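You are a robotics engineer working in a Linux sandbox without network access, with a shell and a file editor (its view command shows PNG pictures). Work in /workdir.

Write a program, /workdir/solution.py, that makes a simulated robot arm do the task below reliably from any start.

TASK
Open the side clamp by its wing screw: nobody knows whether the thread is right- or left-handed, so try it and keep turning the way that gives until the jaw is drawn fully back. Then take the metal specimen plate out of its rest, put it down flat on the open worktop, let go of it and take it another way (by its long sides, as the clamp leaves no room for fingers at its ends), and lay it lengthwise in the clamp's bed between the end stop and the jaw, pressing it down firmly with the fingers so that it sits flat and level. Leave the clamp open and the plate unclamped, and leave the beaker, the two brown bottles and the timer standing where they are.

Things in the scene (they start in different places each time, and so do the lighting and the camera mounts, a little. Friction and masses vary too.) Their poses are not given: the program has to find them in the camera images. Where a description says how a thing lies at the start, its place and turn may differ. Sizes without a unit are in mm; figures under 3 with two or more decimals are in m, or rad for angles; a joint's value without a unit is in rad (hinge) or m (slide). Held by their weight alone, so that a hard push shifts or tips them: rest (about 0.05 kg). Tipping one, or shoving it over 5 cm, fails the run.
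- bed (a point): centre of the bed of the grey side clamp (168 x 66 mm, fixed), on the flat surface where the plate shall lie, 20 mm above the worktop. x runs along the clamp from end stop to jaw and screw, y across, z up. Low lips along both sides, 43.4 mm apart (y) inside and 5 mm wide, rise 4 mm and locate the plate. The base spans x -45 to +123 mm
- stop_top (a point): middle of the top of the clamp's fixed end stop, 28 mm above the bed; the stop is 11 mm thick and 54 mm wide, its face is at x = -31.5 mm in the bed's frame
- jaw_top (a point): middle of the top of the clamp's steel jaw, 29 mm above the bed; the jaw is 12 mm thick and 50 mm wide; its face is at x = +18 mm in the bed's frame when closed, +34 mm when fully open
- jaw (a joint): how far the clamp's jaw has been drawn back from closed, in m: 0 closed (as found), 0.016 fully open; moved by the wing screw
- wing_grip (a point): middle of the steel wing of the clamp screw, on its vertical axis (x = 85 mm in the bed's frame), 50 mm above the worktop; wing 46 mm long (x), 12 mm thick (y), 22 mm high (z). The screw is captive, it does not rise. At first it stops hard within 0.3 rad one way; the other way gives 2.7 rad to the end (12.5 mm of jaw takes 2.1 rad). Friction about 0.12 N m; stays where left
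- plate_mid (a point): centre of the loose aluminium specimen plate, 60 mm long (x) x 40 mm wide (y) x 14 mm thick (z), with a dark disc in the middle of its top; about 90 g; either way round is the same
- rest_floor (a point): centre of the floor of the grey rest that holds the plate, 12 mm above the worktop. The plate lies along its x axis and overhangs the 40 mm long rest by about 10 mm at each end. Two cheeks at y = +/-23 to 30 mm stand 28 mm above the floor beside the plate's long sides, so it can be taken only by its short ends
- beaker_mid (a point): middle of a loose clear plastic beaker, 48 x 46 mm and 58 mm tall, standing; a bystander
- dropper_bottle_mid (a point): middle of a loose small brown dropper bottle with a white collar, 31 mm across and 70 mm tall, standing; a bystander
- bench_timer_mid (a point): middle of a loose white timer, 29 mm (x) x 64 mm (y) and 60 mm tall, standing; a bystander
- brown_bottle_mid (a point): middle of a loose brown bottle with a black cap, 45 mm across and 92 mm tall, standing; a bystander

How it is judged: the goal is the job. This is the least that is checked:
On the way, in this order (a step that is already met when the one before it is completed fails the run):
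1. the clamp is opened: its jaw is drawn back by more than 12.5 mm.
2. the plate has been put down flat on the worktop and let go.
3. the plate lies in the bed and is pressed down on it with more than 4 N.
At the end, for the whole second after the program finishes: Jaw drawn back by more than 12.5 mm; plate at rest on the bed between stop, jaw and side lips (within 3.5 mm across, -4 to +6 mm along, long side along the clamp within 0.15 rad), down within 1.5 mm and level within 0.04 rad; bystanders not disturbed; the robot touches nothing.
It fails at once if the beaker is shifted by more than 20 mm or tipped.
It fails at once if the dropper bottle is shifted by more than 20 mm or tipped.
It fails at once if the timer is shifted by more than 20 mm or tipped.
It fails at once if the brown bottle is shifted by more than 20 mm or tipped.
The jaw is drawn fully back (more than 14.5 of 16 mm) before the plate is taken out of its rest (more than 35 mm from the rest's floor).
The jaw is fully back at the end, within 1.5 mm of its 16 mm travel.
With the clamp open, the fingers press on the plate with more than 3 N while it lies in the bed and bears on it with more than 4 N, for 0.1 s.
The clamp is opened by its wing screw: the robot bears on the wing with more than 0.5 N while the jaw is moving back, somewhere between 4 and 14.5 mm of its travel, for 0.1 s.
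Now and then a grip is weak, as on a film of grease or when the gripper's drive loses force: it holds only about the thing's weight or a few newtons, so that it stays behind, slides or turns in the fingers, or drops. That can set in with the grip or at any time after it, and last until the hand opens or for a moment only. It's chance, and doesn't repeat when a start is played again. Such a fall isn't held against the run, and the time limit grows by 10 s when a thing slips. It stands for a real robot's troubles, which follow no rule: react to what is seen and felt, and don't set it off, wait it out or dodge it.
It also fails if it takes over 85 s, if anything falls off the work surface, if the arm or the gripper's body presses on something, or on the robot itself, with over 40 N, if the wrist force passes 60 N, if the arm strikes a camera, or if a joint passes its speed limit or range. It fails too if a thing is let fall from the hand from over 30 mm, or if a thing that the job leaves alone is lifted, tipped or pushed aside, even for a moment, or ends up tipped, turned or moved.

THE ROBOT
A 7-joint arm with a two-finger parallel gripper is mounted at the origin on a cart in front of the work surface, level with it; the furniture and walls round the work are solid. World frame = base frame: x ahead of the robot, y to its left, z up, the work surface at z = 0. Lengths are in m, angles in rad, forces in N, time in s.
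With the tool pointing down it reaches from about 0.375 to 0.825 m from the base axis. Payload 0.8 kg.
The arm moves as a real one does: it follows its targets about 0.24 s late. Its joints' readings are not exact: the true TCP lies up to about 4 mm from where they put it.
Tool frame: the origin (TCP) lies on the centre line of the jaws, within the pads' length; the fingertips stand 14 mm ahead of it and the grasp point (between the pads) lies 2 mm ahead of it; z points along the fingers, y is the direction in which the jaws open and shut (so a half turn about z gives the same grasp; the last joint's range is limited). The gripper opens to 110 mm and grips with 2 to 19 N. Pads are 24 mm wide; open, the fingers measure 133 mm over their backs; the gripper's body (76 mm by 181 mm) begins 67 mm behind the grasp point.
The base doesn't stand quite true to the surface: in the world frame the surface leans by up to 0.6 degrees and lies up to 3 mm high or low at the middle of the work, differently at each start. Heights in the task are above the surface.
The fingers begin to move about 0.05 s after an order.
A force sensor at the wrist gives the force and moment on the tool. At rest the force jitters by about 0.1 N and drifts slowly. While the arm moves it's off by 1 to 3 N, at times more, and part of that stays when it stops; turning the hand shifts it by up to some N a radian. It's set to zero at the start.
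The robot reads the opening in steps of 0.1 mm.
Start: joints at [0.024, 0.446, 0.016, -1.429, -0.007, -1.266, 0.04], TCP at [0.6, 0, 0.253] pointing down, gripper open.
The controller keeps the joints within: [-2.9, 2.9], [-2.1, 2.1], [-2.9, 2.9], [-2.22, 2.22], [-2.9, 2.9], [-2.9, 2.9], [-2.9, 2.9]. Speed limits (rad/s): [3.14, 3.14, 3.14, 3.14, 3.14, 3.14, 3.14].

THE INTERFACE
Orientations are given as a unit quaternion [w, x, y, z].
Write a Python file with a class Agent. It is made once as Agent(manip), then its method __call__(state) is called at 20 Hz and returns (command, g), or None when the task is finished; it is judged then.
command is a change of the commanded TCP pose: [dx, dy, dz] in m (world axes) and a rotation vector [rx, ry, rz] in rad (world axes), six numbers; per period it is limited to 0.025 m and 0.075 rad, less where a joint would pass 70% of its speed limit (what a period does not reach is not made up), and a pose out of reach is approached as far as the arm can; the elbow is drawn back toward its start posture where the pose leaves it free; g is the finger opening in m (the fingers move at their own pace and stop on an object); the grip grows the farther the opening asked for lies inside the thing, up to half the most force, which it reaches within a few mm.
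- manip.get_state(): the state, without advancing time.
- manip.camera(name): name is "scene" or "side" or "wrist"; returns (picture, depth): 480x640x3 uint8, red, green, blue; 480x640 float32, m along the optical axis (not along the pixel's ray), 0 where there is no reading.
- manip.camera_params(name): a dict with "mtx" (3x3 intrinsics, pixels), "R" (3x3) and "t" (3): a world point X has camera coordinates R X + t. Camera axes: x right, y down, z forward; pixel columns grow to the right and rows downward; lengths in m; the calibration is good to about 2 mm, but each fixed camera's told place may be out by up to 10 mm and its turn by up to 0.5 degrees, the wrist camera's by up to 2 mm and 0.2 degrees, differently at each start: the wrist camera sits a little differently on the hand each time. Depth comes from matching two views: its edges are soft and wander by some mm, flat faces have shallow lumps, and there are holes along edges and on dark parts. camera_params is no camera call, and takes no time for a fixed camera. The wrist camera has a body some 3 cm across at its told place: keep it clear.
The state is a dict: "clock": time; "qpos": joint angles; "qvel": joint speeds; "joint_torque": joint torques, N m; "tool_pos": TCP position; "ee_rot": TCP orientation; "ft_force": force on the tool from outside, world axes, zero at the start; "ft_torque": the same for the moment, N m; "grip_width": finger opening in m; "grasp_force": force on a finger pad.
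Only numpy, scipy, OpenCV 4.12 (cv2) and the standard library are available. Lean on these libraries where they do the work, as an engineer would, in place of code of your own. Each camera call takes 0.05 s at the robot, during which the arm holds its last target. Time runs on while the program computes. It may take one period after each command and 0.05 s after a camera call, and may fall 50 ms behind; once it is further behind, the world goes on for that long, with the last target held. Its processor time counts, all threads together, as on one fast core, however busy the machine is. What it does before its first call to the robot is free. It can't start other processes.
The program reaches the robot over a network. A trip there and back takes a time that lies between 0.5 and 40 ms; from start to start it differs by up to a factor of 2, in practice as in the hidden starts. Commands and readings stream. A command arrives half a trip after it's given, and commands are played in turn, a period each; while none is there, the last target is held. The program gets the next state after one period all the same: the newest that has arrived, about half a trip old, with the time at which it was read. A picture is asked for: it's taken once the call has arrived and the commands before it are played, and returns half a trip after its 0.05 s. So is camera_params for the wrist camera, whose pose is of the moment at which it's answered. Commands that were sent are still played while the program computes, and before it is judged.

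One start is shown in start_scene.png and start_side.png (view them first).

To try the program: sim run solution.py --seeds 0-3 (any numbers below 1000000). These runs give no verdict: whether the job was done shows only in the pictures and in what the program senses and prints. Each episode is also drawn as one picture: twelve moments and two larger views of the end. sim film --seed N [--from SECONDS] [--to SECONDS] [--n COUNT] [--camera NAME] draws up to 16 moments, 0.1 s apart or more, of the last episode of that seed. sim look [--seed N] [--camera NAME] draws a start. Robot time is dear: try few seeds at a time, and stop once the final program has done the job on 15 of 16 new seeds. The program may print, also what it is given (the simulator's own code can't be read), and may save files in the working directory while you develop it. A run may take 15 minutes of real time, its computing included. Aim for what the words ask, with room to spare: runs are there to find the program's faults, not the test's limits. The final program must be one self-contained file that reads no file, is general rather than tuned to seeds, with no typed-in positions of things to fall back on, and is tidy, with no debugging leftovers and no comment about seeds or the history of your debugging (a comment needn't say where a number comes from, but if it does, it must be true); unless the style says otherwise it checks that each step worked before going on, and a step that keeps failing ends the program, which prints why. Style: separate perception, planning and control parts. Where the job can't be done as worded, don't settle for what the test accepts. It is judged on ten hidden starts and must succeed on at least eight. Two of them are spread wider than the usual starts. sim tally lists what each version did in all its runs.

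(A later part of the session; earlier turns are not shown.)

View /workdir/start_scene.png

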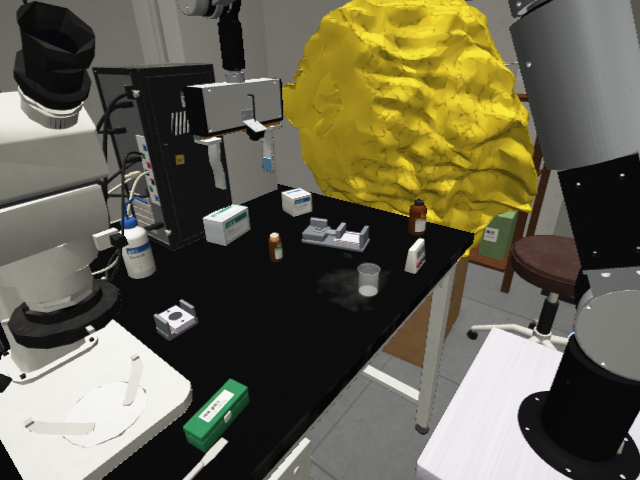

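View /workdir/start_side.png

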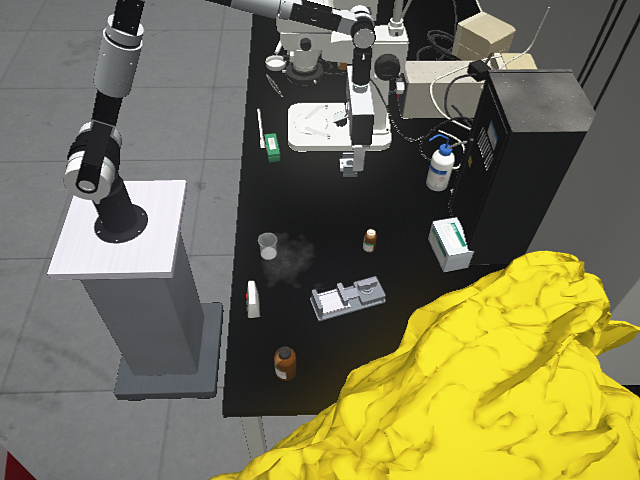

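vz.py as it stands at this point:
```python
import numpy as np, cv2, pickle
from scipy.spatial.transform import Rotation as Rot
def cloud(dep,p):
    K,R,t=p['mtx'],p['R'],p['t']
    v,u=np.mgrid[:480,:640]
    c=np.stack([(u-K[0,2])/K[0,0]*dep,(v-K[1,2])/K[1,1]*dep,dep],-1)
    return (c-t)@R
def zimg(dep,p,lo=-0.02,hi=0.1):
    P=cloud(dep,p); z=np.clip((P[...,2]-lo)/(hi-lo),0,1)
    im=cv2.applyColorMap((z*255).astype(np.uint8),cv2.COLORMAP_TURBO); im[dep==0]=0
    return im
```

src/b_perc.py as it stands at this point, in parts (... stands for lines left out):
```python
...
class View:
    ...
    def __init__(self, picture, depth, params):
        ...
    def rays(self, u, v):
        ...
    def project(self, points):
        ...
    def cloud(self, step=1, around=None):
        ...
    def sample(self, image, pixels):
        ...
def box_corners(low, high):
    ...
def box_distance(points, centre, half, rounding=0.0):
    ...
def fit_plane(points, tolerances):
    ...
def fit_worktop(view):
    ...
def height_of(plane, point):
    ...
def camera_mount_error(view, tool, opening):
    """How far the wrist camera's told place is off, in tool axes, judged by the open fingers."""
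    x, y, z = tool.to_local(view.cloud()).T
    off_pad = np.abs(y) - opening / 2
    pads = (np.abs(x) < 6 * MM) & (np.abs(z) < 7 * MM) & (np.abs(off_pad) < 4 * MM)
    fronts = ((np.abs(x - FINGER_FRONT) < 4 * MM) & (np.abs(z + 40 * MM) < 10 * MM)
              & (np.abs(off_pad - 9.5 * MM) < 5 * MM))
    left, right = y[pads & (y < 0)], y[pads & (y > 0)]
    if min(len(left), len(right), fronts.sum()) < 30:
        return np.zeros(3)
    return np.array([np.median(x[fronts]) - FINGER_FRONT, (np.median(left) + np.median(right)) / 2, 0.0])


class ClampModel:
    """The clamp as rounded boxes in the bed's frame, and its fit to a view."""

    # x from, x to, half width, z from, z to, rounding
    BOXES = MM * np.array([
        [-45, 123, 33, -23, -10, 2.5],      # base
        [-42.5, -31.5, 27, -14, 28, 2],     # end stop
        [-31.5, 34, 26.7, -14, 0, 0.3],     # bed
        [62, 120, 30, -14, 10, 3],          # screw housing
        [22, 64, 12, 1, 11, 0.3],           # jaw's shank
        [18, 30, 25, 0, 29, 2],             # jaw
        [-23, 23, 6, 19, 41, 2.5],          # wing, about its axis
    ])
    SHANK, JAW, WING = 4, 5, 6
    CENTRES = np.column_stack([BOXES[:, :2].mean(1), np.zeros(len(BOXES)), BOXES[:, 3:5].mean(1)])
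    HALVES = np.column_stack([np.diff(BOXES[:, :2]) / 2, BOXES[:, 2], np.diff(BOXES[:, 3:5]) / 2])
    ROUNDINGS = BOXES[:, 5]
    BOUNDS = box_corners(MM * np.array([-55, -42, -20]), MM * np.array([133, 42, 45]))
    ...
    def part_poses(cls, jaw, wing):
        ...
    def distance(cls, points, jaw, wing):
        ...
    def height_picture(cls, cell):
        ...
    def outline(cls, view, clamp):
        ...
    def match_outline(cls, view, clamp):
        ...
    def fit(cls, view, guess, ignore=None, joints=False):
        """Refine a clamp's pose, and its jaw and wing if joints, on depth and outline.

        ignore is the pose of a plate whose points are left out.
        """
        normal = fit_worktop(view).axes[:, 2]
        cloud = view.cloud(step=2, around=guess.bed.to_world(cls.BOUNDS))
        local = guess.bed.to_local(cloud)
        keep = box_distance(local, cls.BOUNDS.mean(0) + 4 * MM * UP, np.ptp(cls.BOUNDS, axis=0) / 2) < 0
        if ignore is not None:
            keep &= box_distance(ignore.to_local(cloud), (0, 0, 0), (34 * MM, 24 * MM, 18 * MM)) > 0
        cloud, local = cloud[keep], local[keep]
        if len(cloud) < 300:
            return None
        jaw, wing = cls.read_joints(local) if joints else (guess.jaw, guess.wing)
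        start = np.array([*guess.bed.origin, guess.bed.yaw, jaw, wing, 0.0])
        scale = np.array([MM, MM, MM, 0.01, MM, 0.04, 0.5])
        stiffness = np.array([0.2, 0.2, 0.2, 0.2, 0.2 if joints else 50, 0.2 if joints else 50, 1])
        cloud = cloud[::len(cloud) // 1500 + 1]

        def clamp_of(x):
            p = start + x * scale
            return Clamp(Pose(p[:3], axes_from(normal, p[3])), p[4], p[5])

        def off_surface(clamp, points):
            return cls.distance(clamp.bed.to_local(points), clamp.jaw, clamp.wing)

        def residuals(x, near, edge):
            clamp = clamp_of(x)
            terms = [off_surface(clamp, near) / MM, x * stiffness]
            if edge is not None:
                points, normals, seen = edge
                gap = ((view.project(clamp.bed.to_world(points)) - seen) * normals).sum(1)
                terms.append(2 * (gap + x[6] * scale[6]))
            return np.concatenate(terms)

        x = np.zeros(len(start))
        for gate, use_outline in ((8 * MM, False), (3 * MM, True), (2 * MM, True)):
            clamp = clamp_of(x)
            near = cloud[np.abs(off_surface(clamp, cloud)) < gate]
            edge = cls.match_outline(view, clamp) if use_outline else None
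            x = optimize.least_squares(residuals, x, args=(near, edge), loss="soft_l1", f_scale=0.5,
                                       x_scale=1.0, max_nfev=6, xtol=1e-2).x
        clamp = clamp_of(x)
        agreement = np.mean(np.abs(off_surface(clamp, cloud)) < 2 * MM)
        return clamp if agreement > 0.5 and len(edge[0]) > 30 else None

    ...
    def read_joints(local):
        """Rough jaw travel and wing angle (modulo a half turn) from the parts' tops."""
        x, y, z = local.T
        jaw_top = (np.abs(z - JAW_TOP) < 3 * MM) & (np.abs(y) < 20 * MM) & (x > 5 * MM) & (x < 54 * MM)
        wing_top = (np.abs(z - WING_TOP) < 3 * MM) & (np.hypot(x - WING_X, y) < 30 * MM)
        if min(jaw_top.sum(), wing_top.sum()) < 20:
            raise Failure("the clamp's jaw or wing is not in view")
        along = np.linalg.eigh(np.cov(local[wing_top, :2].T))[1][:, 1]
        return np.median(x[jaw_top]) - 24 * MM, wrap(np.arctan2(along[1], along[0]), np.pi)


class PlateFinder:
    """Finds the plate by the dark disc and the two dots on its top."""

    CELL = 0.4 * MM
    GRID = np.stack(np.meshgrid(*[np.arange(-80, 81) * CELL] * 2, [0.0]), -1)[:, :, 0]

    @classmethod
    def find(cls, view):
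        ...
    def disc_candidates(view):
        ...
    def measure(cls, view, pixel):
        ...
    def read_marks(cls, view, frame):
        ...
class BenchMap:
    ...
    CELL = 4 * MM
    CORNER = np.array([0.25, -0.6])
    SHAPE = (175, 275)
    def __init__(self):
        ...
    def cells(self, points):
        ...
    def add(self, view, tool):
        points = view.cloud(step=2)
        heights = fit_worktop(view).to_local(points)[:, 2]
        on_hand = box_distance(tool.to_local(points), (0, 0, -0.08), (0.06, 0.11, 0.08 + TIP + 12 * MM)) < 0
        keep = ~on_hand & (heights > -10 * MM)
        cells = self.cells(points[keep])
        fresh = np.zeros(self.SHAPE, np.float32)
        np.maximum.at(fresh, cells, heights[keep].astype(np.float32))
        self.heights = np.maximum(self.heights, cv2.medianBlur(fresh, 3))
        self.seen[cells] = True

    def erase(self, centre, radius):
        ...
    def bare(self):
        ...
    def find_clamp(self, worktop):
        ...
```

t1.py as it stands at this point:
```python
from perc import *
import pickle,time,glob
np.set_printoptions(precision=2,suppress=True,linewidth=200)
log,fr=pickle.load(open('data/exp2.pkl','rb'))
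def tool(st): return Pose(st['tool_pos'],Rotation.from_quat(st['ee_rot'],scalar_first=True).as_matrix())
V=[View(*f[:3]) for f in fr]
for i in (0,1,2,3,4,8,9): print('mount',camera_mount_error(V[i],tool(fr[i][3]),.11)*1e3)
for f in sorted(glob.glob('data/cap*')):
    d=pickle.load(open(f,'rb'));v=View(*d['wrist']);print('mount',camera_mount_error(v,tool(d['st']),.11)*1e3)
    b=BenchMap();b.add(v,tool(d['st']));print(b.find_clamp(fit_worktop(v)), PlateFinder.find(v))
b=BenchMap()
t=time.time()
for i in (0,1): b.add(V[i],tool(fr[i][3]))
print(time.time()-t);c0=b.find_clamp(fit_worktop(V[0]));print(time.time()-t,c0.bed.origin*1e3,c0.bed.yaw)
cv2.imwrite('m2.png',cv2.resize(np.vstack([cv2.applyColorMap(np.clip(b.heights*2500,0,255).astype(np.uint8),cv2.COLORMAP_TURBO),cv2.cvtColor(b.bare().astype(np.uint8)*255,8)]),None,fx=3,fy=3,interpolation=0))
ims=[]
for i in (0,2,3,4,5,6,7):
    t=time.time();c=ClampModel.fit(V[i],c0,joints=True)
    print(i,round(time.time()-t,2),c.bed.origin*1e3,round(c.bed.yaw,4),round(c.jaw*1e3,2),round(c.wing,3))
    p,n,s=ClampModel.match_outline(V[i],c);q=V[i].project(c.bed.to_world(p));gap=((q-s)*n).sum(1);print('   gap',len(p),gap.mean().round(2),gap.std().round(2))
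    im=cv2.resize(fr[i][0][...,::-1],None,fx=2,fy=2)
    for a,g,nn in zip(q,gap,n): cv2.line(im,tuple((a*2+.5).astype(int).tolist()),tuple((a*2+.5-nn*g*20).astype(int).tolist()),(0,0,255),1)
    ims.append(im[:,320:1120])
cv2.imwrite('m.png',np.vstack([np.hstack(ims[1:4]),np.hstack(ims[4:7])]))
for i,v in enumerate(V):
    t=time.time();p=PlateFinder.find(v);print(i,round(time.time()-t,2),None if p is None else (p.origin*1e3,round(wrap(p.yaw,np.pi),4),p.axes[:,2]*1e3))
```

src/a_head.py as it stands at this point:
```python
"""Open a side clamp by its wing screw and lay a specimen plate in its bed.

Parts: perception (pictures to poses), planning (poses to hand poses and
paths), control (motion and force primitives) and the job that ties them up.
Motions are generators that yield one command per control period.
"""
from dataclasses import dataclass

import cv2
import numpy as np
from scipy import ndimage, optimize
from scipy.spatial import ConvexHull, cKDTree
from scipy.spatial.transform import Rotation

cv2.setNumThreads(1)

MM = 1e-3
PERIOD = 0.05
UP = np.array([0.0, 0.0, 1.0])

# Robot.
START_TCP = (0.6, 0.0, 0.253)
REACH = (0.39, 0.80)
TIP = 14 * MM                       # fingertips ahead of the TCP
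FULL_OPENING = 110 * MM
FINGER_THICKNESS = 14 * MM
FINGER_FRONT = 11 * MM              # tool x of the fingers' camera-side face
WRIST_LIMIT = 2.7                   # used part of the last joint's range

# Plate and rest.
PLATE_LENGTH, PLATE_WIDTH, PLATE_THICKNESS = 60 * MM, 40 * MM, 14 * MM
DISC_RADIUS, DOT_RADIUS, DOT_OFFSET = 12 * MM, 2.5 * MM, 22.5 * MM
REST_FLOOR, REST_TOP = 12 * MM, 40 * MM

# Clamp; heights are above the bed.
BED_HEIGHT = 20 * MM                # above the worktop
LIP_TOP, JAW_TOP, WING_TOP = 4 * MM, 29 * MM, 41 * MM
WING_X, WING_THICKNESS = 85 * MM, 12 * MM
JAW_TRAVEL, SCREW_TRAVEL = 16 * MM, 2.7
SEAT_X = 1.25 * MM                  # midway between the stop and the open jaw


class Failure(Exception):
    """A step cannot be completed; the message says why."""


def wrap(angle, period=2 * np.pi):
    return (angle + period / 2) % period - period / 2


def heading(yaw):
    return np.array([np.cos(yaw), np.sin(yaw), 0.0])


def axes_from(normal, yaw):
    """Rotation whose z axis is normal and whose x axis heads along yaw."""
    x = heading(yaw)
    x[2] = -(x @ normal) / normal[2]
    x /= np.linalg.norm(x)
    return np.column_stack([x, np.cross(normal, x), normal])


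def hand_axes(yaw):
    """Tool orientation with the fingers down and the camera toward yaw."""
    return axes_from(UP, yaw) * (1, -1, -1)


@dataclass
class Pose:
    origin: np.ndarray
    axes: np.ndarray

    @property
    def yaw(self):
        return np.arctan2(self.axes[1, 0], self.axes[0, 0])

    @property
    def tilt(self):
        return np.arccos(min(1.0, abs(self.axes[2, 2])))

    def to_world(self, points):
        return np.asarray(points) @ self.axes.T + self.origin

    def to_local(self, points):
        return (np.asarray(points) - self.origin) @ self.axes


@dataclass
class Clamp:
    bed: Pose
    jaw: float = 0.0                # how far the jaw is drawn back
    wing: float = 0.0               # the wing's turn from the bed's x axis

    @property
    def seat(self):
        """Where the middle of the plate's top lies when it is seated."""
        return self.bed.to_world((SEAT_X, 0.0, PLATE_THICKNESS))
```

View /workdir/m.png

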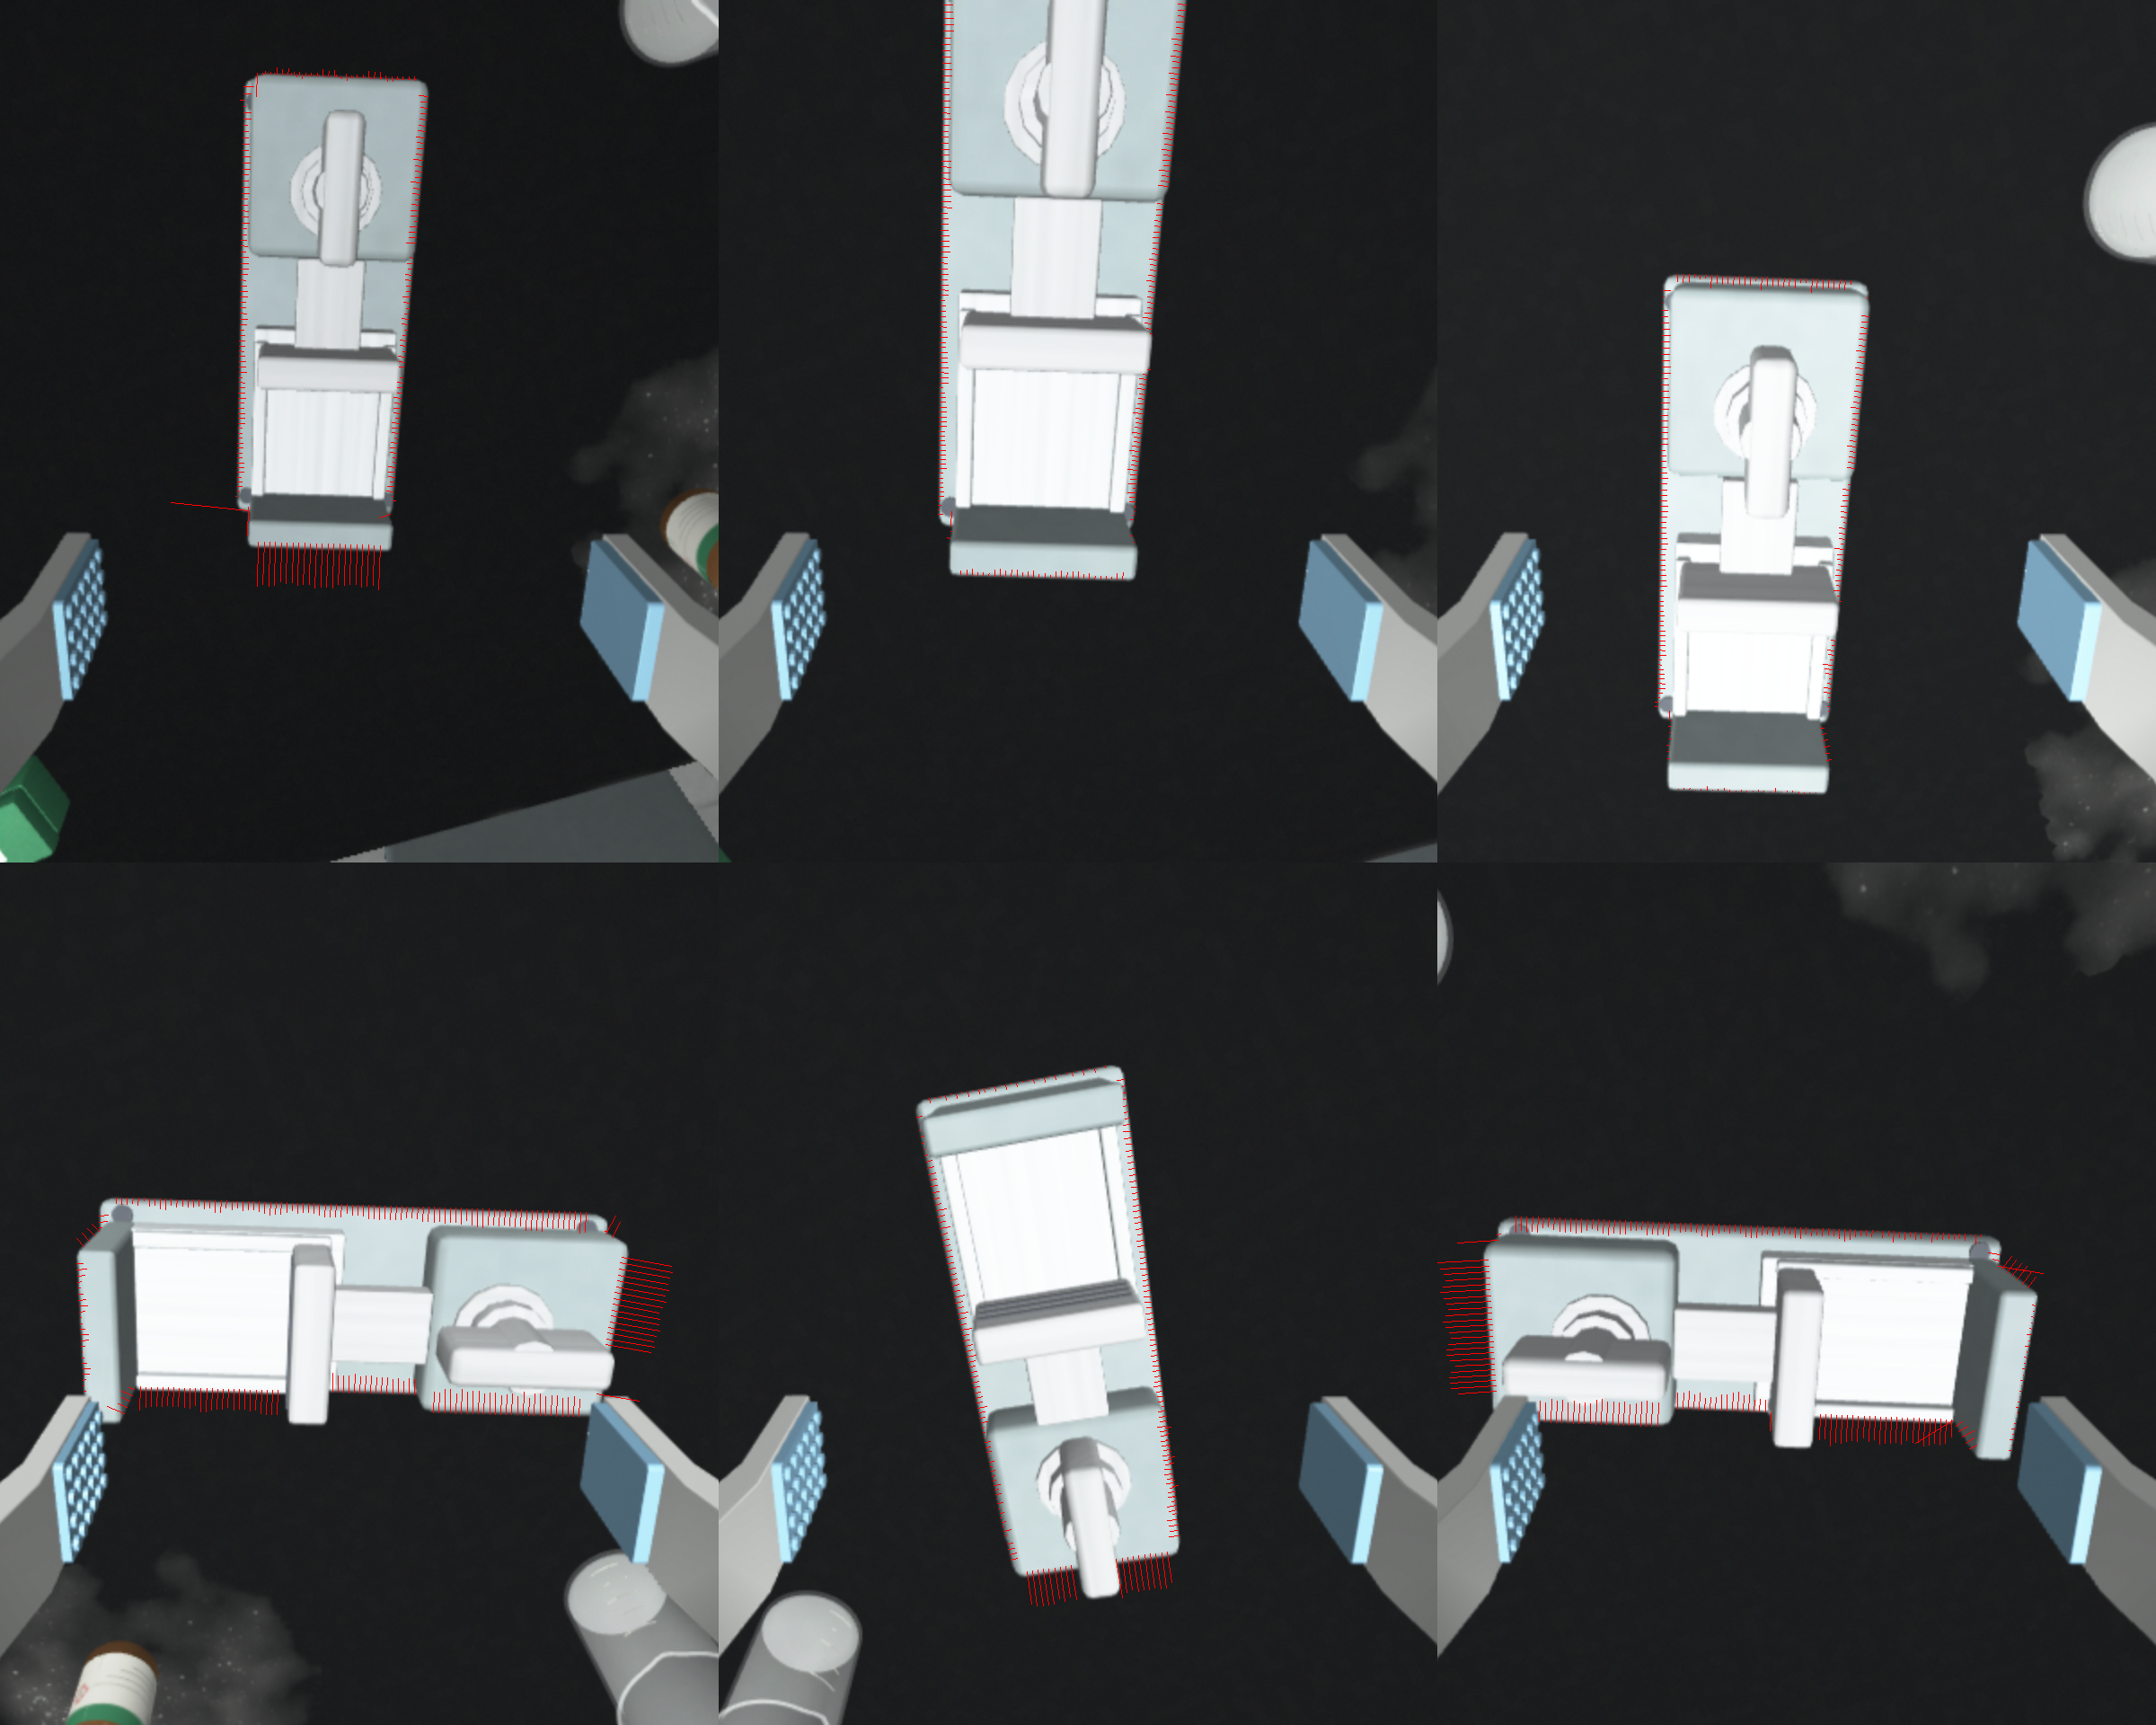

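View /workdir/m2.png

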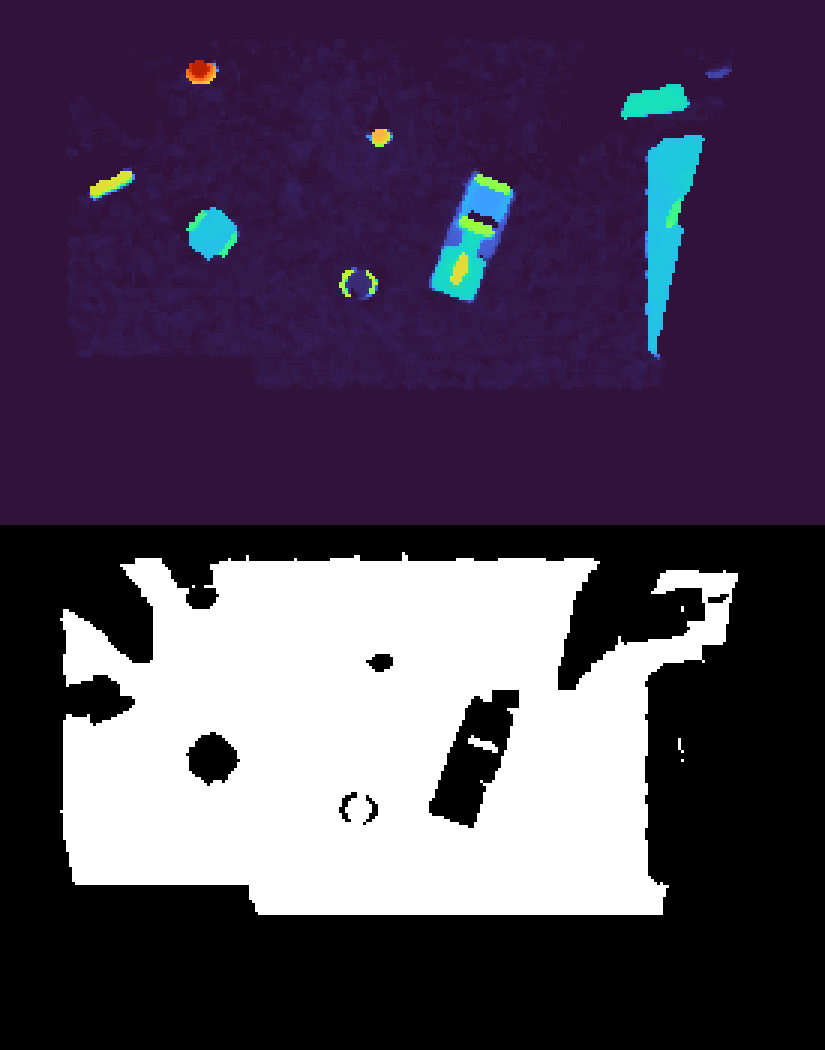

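```bash
cd /workdir; python3 - <<'E'
s=open('src/b_perc.py').read()
a=s.index("    # x from, x to, half width");b=s.index("    BOUNDS =")
s=s[:a]+'''    # x from, to; y from, to; z from, to; rounding
    BOXES = MM * np.array([
        [-45, 123, -33, 33, -23, -10, 2.5],         # base
        [-42.5, -31.5, -27, 27, -14, 28, 2],        # end stop
        [-31.5, 34, -26.7, 26.7, -14, 0, 0.3],      # bed
        [-31.5, 30, 21.7, 26.7, -4, 4, 0.3],        # lips
        [-31.5, 30, -26.7, -21.7, -4, 4, 0.3],
        [62, 121, -30, 30, -14, 10, 3],             # screw housing
        [22, 64, -12, 12, 1, 11, 0.3],              # jaw's shank
        [18, 30, -25, 25, 0, 29, 2],                # jaw
        [-23, 23, -6, 6, 19, 41, 2.5],              # wing, about its axis
    ])
    SHANK, JAW, WING = 6, 7, 8
    CENTRES = (BOXES[:, 0:6:2] + BOXES[:, 1:6:2]) / 2
    HALVES = (BOXES[:, 1:6:2] - BOXES[:, 0:6:2]) / 2
    ROUNDINGS = BOXES[:, 6]
'''+s[b:]
s=s.replace('''        def residuals(x, near, edge):
            clamp = clamp_of(x)
            terms = [off_surface(clamp, near) / MM, x * stiffness]
''','''        def residuals(x, near, edge):
            clamp = clamp_of(x)
            terms = [off_surface(clamp, near) / MM]
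''')
a=s.index("        for gate, use_outline in");b=s.index("        clamp = clamp_of(x)\n        agreement")
s=s[:a]+'''        for gate, use_outline in ((8 * MM, False), (4 * MM, True), (2 * MM, True), (2 * MM, True)):
            clamp = clamp_of(x)
            near = cloud[np.abs(off_surface(clamp, cloud)) < gate]
            edge = cls.match_outline(view, clamp) if use_outline else None
            weights = 1 / np.hypot(1, residuals(x, near, edge) / (gate / MM / 3))
            x = optimize.least_squares(lambda x: np.r_[weights * residuals(x, near, edge), stiffness * x],
                                       x, method="lm", x_scale=1.0, max_nfev=3).x
'''+s[b:]
s=s.replace("cloud[::len(cloud) // 1500 + 1]","cloud[::len(cloud) // 1000 + 1]")
s=s.replace('''        self.heights = np.maximum(self.heights, cv2.medianBlur(fresh, 3))
''','''        raised = (fresh > 6 * MM).astype(np.uint8)
        fresh[cv2.boxFilter(raised, -1, (3, 3), normalize=False) < 3] = 0       # lone false readings
        self.heights = np.maximum(self.heights, fresh)
''')
open('src/b_perc.py','w').write(s)
E
cat src/a_head.py src/b_perc.py > perc.py; OMP_NUM_THREADS=1 python3 t1.py | tail -28
cat > t2.py <<'E'
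exec(open('t1.py').read().split("for i in (0,1,2,3,4,8,9)")[0])
b=BenchMap()
for i in (0,1): b.add(V[i],tool(fr[i][3]))
c0=b.find_clamp(fit_worktop(V[0]))
A=[];B=[]
for i in (3,4,5,6,7):
    c=ClampModel.fit(V[i],c0,joints=True);c=ClampModel.fit(V[i],c,joints=True)
    w=c.bed.to_world((.03,0,0));T=tool(fr[i][3]);print(i,w*1e3,c.jaw*1e3,c.wing)
    A.append(np.c_[np.eye(2),T.axes[:2,:2]]);B.append(w[:2])
    # plain faces
    L=c.bed.to_local(V[i].cloud())*1e3;x,y,z=L.T
    def med(m,v): return (round(np.median(v[m]),2),int(m.sum())) if m.sum()>20 else None
    print('   stopface',med((abs(x+31.5)<3)&(abs(y)<20)&(z>8)&(z<22),x),'jawface',med((abs(x-18)<3)&(abs(y)<20)&(z>8)&(z<22),x),'jawback',med((abs(x-30)<3)&(abs(y)<20)&(z>15)&(z<24),x),'hous',med((abs(x-62)<3)&(abs(y)>15)&(abs(y)<26)&(z>-6)&(z<5),x),med((abs(x-121)<3)&(abs(y)<26)&(z>-6)&(z<5),x),med((abs(x-90)<20)&(abs(abs(y)-30)<3)&(z>-6)&(z<5),y))
A=np.vstack(A);B=np.concatenate(B);x=np.linalg.lstsq(A,B,rcond=None)[0];print(x*1e3,(A@x-B)*1e3)
E
OMP_NUM_THREADS=1 python3 t2.py
```

```text
0.0891880989074707
0.7548277378082275 [530.68  45.05  18.67] -0.4188790204786379
0 0.18 [527.74  44.91  18.9 ] -0.3641 1.26 -0.038
   gap 156 0.21 0.11
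2 0.24 [528.66  44.37  18.46] -0.3655 -0.15 -0.032
   gap 204 0.09 0.41
3 0.2 [528.43  44.32  18.5 ] -0.3655 0.88 0.011
   gap 222 0.36 0.14
4 0.22 [528.42  44.67  19.17] -0.3647 0.57 -0.07
   gap 217 0.26 0.17
5 0.33 [531.14  42.79  19.5 ] -0.3646 -1.63 -0.0
   gap 211 0.55 0.63
6 0.32 [532.74  44.53  19.43] -0.3653 -0.44 0.015
   gap 237 0.18 0.3
7 0.2 [530.33  46.83  19.12] -0.3679 -0.56 -0.007
   gap 212 0.47 0.65
0 0.06 None
1 0.1 (array([ 560.51, -318.13,   21.24]), np.float64(-0.6318), array([ 16.64,  -9.41, 999.82]))
2 0.05 None
3 0.03 None
4 0.04 None
5 0.03 None
6 0.04 None
7 0.03 None
8 0.05 (array([ 560.82, -318.67,   21.91]), np.float64(-0.6301), array([  1.69, -17.55, 999.84]))
9 0.05 (array([ 562.  , -319.63,   21.75]), np.float64(-0.6287), array([  5.41,  -8.14, 999.95]))
10 0.03 None
11 0.04 (array([ 562.37, -319.75,   21.98]), np.float64(-0.6304), array([  3.75, -14.79, 999.88]))
3 [556.42  33.6   18.17] 0.5207425622263038 -0.09113581139870743
   stopface (np.float64(-31.26), 813) jawface None jawback None hous None None None
4 [556.43  33.97  18.86] 0.6595930154865951 0.04045507557271752
   stopface (np.float64(-31.15), 994) jawface None jawback (np.float64(30.71), 583) hous None None None
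5 [559.3   32.09  19.35] -1.0231244663849233 -0.016879525068734906
   stopface None jawface None jawback None hous None None (np.float64(30.24), 49)
6 [560.79  33.81  19.17] -0.473433208489337 -0.051651463510371386
   stopface None jawface (np.float64(17.5), 448) jawback None hous (np.float64(61.79), 276) None None
7 [558.26  36.26  18.79] -0.5782868440947532 -0.016804129734043334
   stopface (np.float64(-31.42), 452) jawface None jawback None hous None None (np.float64(-30.01), 146)
[558.66  34.11  -1.92   1.05] [ 0.09  0.14  0.07 -0.23 -0.27 -0.14  0.06  0.21  0.04  0.01]
```

```bash
cd /workdir; python3 - <<'E'
s=open('src/b_perc.py').read()
a=s.index("        jaw, wing = cls.read_joints(local) if");b=s.index("        def off_surface")
s=s[:a]+'''        jaw, wing = cls.read_joints(local) if joints else (guess.jaw, guess.wing)
        samples = cloud[::len(cloud) // 1000 + 1]

        def clamp_of(x):
            """x: shift in mm, turn in centiradians, and the outline's swelling in pixels."""
            return Clamp(Pose(guess.bed.origin + x[:3] * MM, axes_from(normal, guess.bed.yaw + x[3] / 100)), jaw, wing)

'''+s[b:]
s=s.replace("x[6] * scale[6]","x[4]").replace("np.zeros(len(start))","np.zeros(5)").replace("stiffness * x]","0.3 * x]")
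s=s.replace("near = cloud[np.abs(off_surface(clamp, cloud)) < gate]","near = samples[np.abs(off_surface(clamp, samples)) < gate]").replace("off_surface(clamp, cloud)) < 2","off_surface(clamp, samples)) < 2")
s=s.replace('''max_nfev=3).x
''','''xtol=0.1, ftol=0.05).x
            if joints:
                jaw, wing = cls.read_joints(clamp_of(x).bed.to_local(cloud))
''')
a=s.index("        jaw_top = (np.abs");b=s.index("class PlateFinder")
s=s[:a]+'''        tops = []
        for top, region in ((JAW_TOP, (np.abs(y) < 20 * MM) & (np.abs(x - 30 * MM) < 24 * MM)),
                            (WING_TOP, np.hypot(x - WING_X, y) < 30 * MM)):
            region &= np.abs(z - top) < 4 * MM
            if region.sum() < 20:
                raise Failure("the clamp's jaw or wing is not in view")
            tops.append(local[region & (z > np.percentile(z[region], 70) - 1.0 * MM), :2])
        along = np.linalg.eigh(np.cov(tops[1].T))[1][:, 1]
        return np.median(tops[0][:, 0]) - 24 * MM, wrap(np.arctan2(along[1], along[0]), np.pi)


'''+s[b:]
s=s.replace('"""Rough jaw travel','"""Jaw travel')
open('src/b_perc.py','w').write(s)
s=open('src/a_head.py').read().replace("FINGER_FRONT = 11 * MM ","FINGER_FRONT = 12 * MM ");open('src/a_head.py','w').write(s)
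E
cat src/a_head.py src/b_perc.py > perc.py; OMP_NUM_THREADS=1 python3 t1.py | tail -28|head -16; OMP_NUM_THREADS=1 python3 t2.py
```

```text
0.039113759994506836
0.41004252433776855 [530.68  45.05  18.67] -0.4188790204786379
0 0.12 [527.7   44.93  18.89] -0.364 2.24 0.009
   gap 156 0.21 0.11
2 0.14 [528.78  44.32  18.45] -0.3655 0.45 -0.013
   gap 204 0.09 0.42
3 0.14 [528.42  44.32  18.5 ] -0.3655 1.4 0.016
   gap 221 0.36 0.13
4 0.14 [528.38  44.68  19.15] -0.3647 1.85 -0.003
   gap 216 0.25 0.17
5 0.13 [531.14  42.79  19.5 ] -0.3642 0.36 0.004
   gap 212 0.55 0.64
6 0.14 [532.76  44.53  19.42] -0.3653 -1.09 -0.011
   gap 238 0.18 0.31
7 0.14 [530.3   46.94  19.12] -0.368 0.83 0.023
   gap 213 0.44 0.66
3 [556.4   33.61  18.15] 1.351863501010974 0.012116441591374816
   stopface (np.float64(-31.24), 813) jawface None jawback None hous None None None
4 [556.38  33.99  18.83] 1.9788636774710349 0.0068286182603256584
   stopface (np.float64(-31.09), 999) jawface None jawback (np.float64(30.77), 584) hous None None None
5 [559.2   32.12  19.34] 0.3946645034540591 -0.0005610522375381066
   stopface None jawface None jawback None hous None None (np.float64(30.25), 48)
6 [560.87  33.77  19.16] -1.1897004659433066 -0.010915974696656505
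   stopface None jawface (np.float64(17.41), 448) jawback None hous (np.float64(61.7), 277) None None
7 [558.24  36.27  18.78] 0.8506887941917319 0.007284007900224765
   stopface (np.float64(-31.4), 451) jawface None jawback None hous None None (np.float64(-30.02), 146)
[558.65  34.11  -1.95   1.03] [ 0.07  0.16  0.09 -0.22 -0.21 -0.19 -0.01  0.22  0.06  0.03]
```

```bash
cd /workdir; for s in $(seq 10 39); do sim look --seed $s --camera side >/dev/null; done; python3 -c "
import cv2,numpy as np,glob
F=sorted(glob.glob('pics/look_*'),key=lambda f:int(f.split('_')[1][:-4]))[-30:]
I=[cv2.imread(f)[90:430,200:520] for f in F]
for k,i in enumerate(I): cv2.putText(i,str(k+10),(3,335),0,.7,(0,0,255),2)
cv2.imwrite('m.png',np.vstack([np.hstack(I[i:i+6]) for i in range(0,30,6)]))
from vz import *
d=pickle.load(open(sorted(glob.glob('data/cap*'))[1],'rb'))
for c in ('scene','side'):
  dep=d[c][1];P=cloud(dep,d[c][2]);g=cv2.morphologyEx(dep,cv2.MORPH_GRADIENT,np.ones((3,3)));P=P[(dep>0)&(g<.02)]
  P=P[(P[:,1]>.15)&(P[:,1]<.45)]
  for z in np.arange(.05,.6,.05):
    print(c,round(z,2),[ (round(np.percentile(Q[:,1],1),3) if len(Q)>5 else None) for Q in [P[(abs(P[:,2]-z-.025)<.025)&(abs(P[:,0]-x)<.05)] for x in (.35,.45,.55,.65,.75)]])
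" | sed 's/np.float64//g'
```

View /workdir/m.png

```text
scene 0.05 [None, None, None, (0.37), (0.405)]
scene 0.1 [None, None, (0.435), (0.375), None]
scene 0.15 [None, (0.332), None, (0.377), (0.396)]
scene 0.2 [None, (0.321), (0.319), (0.391), None]
scene 0.25 [None, (0.31), None, None, None]
scene 0.3 [None, (0.319), None, None, None]
scene 0.35 [None, (0.311), None, None, None]
scene 0.4 [(0.321), (0.311), None, None, None]
scene 0.45 [(0.312), (0.32), None, None, None]
scene 0.5 [None, None, None, None, None]
scene 0.55 [None, None, None, None, None]
side 0.05 [None, None, None, None, (0.316)]
side 0.1 [None, None, None, (0.319), (0.319)]
side 0.15 [None, (0.317), None, (0.321), (0.322)]
side 0.2 [None, (0.315), (0.316), (0.283), (0.288)]
side 0.25 [None, (0.308), (0.315), (0.284), (0.289)]
side 0.3 [None, (0.296), (0.293), (0.317), (0.315)]
side 0.35 [None, (0.3), None, None, (0.346)]
side 0.4 [None, None, None, None, None]
side 0.45 [None, None, None, None, None]
side 0.5 [None, None, None, None, None]
side 0.55 [None, None, None, None, None]
```

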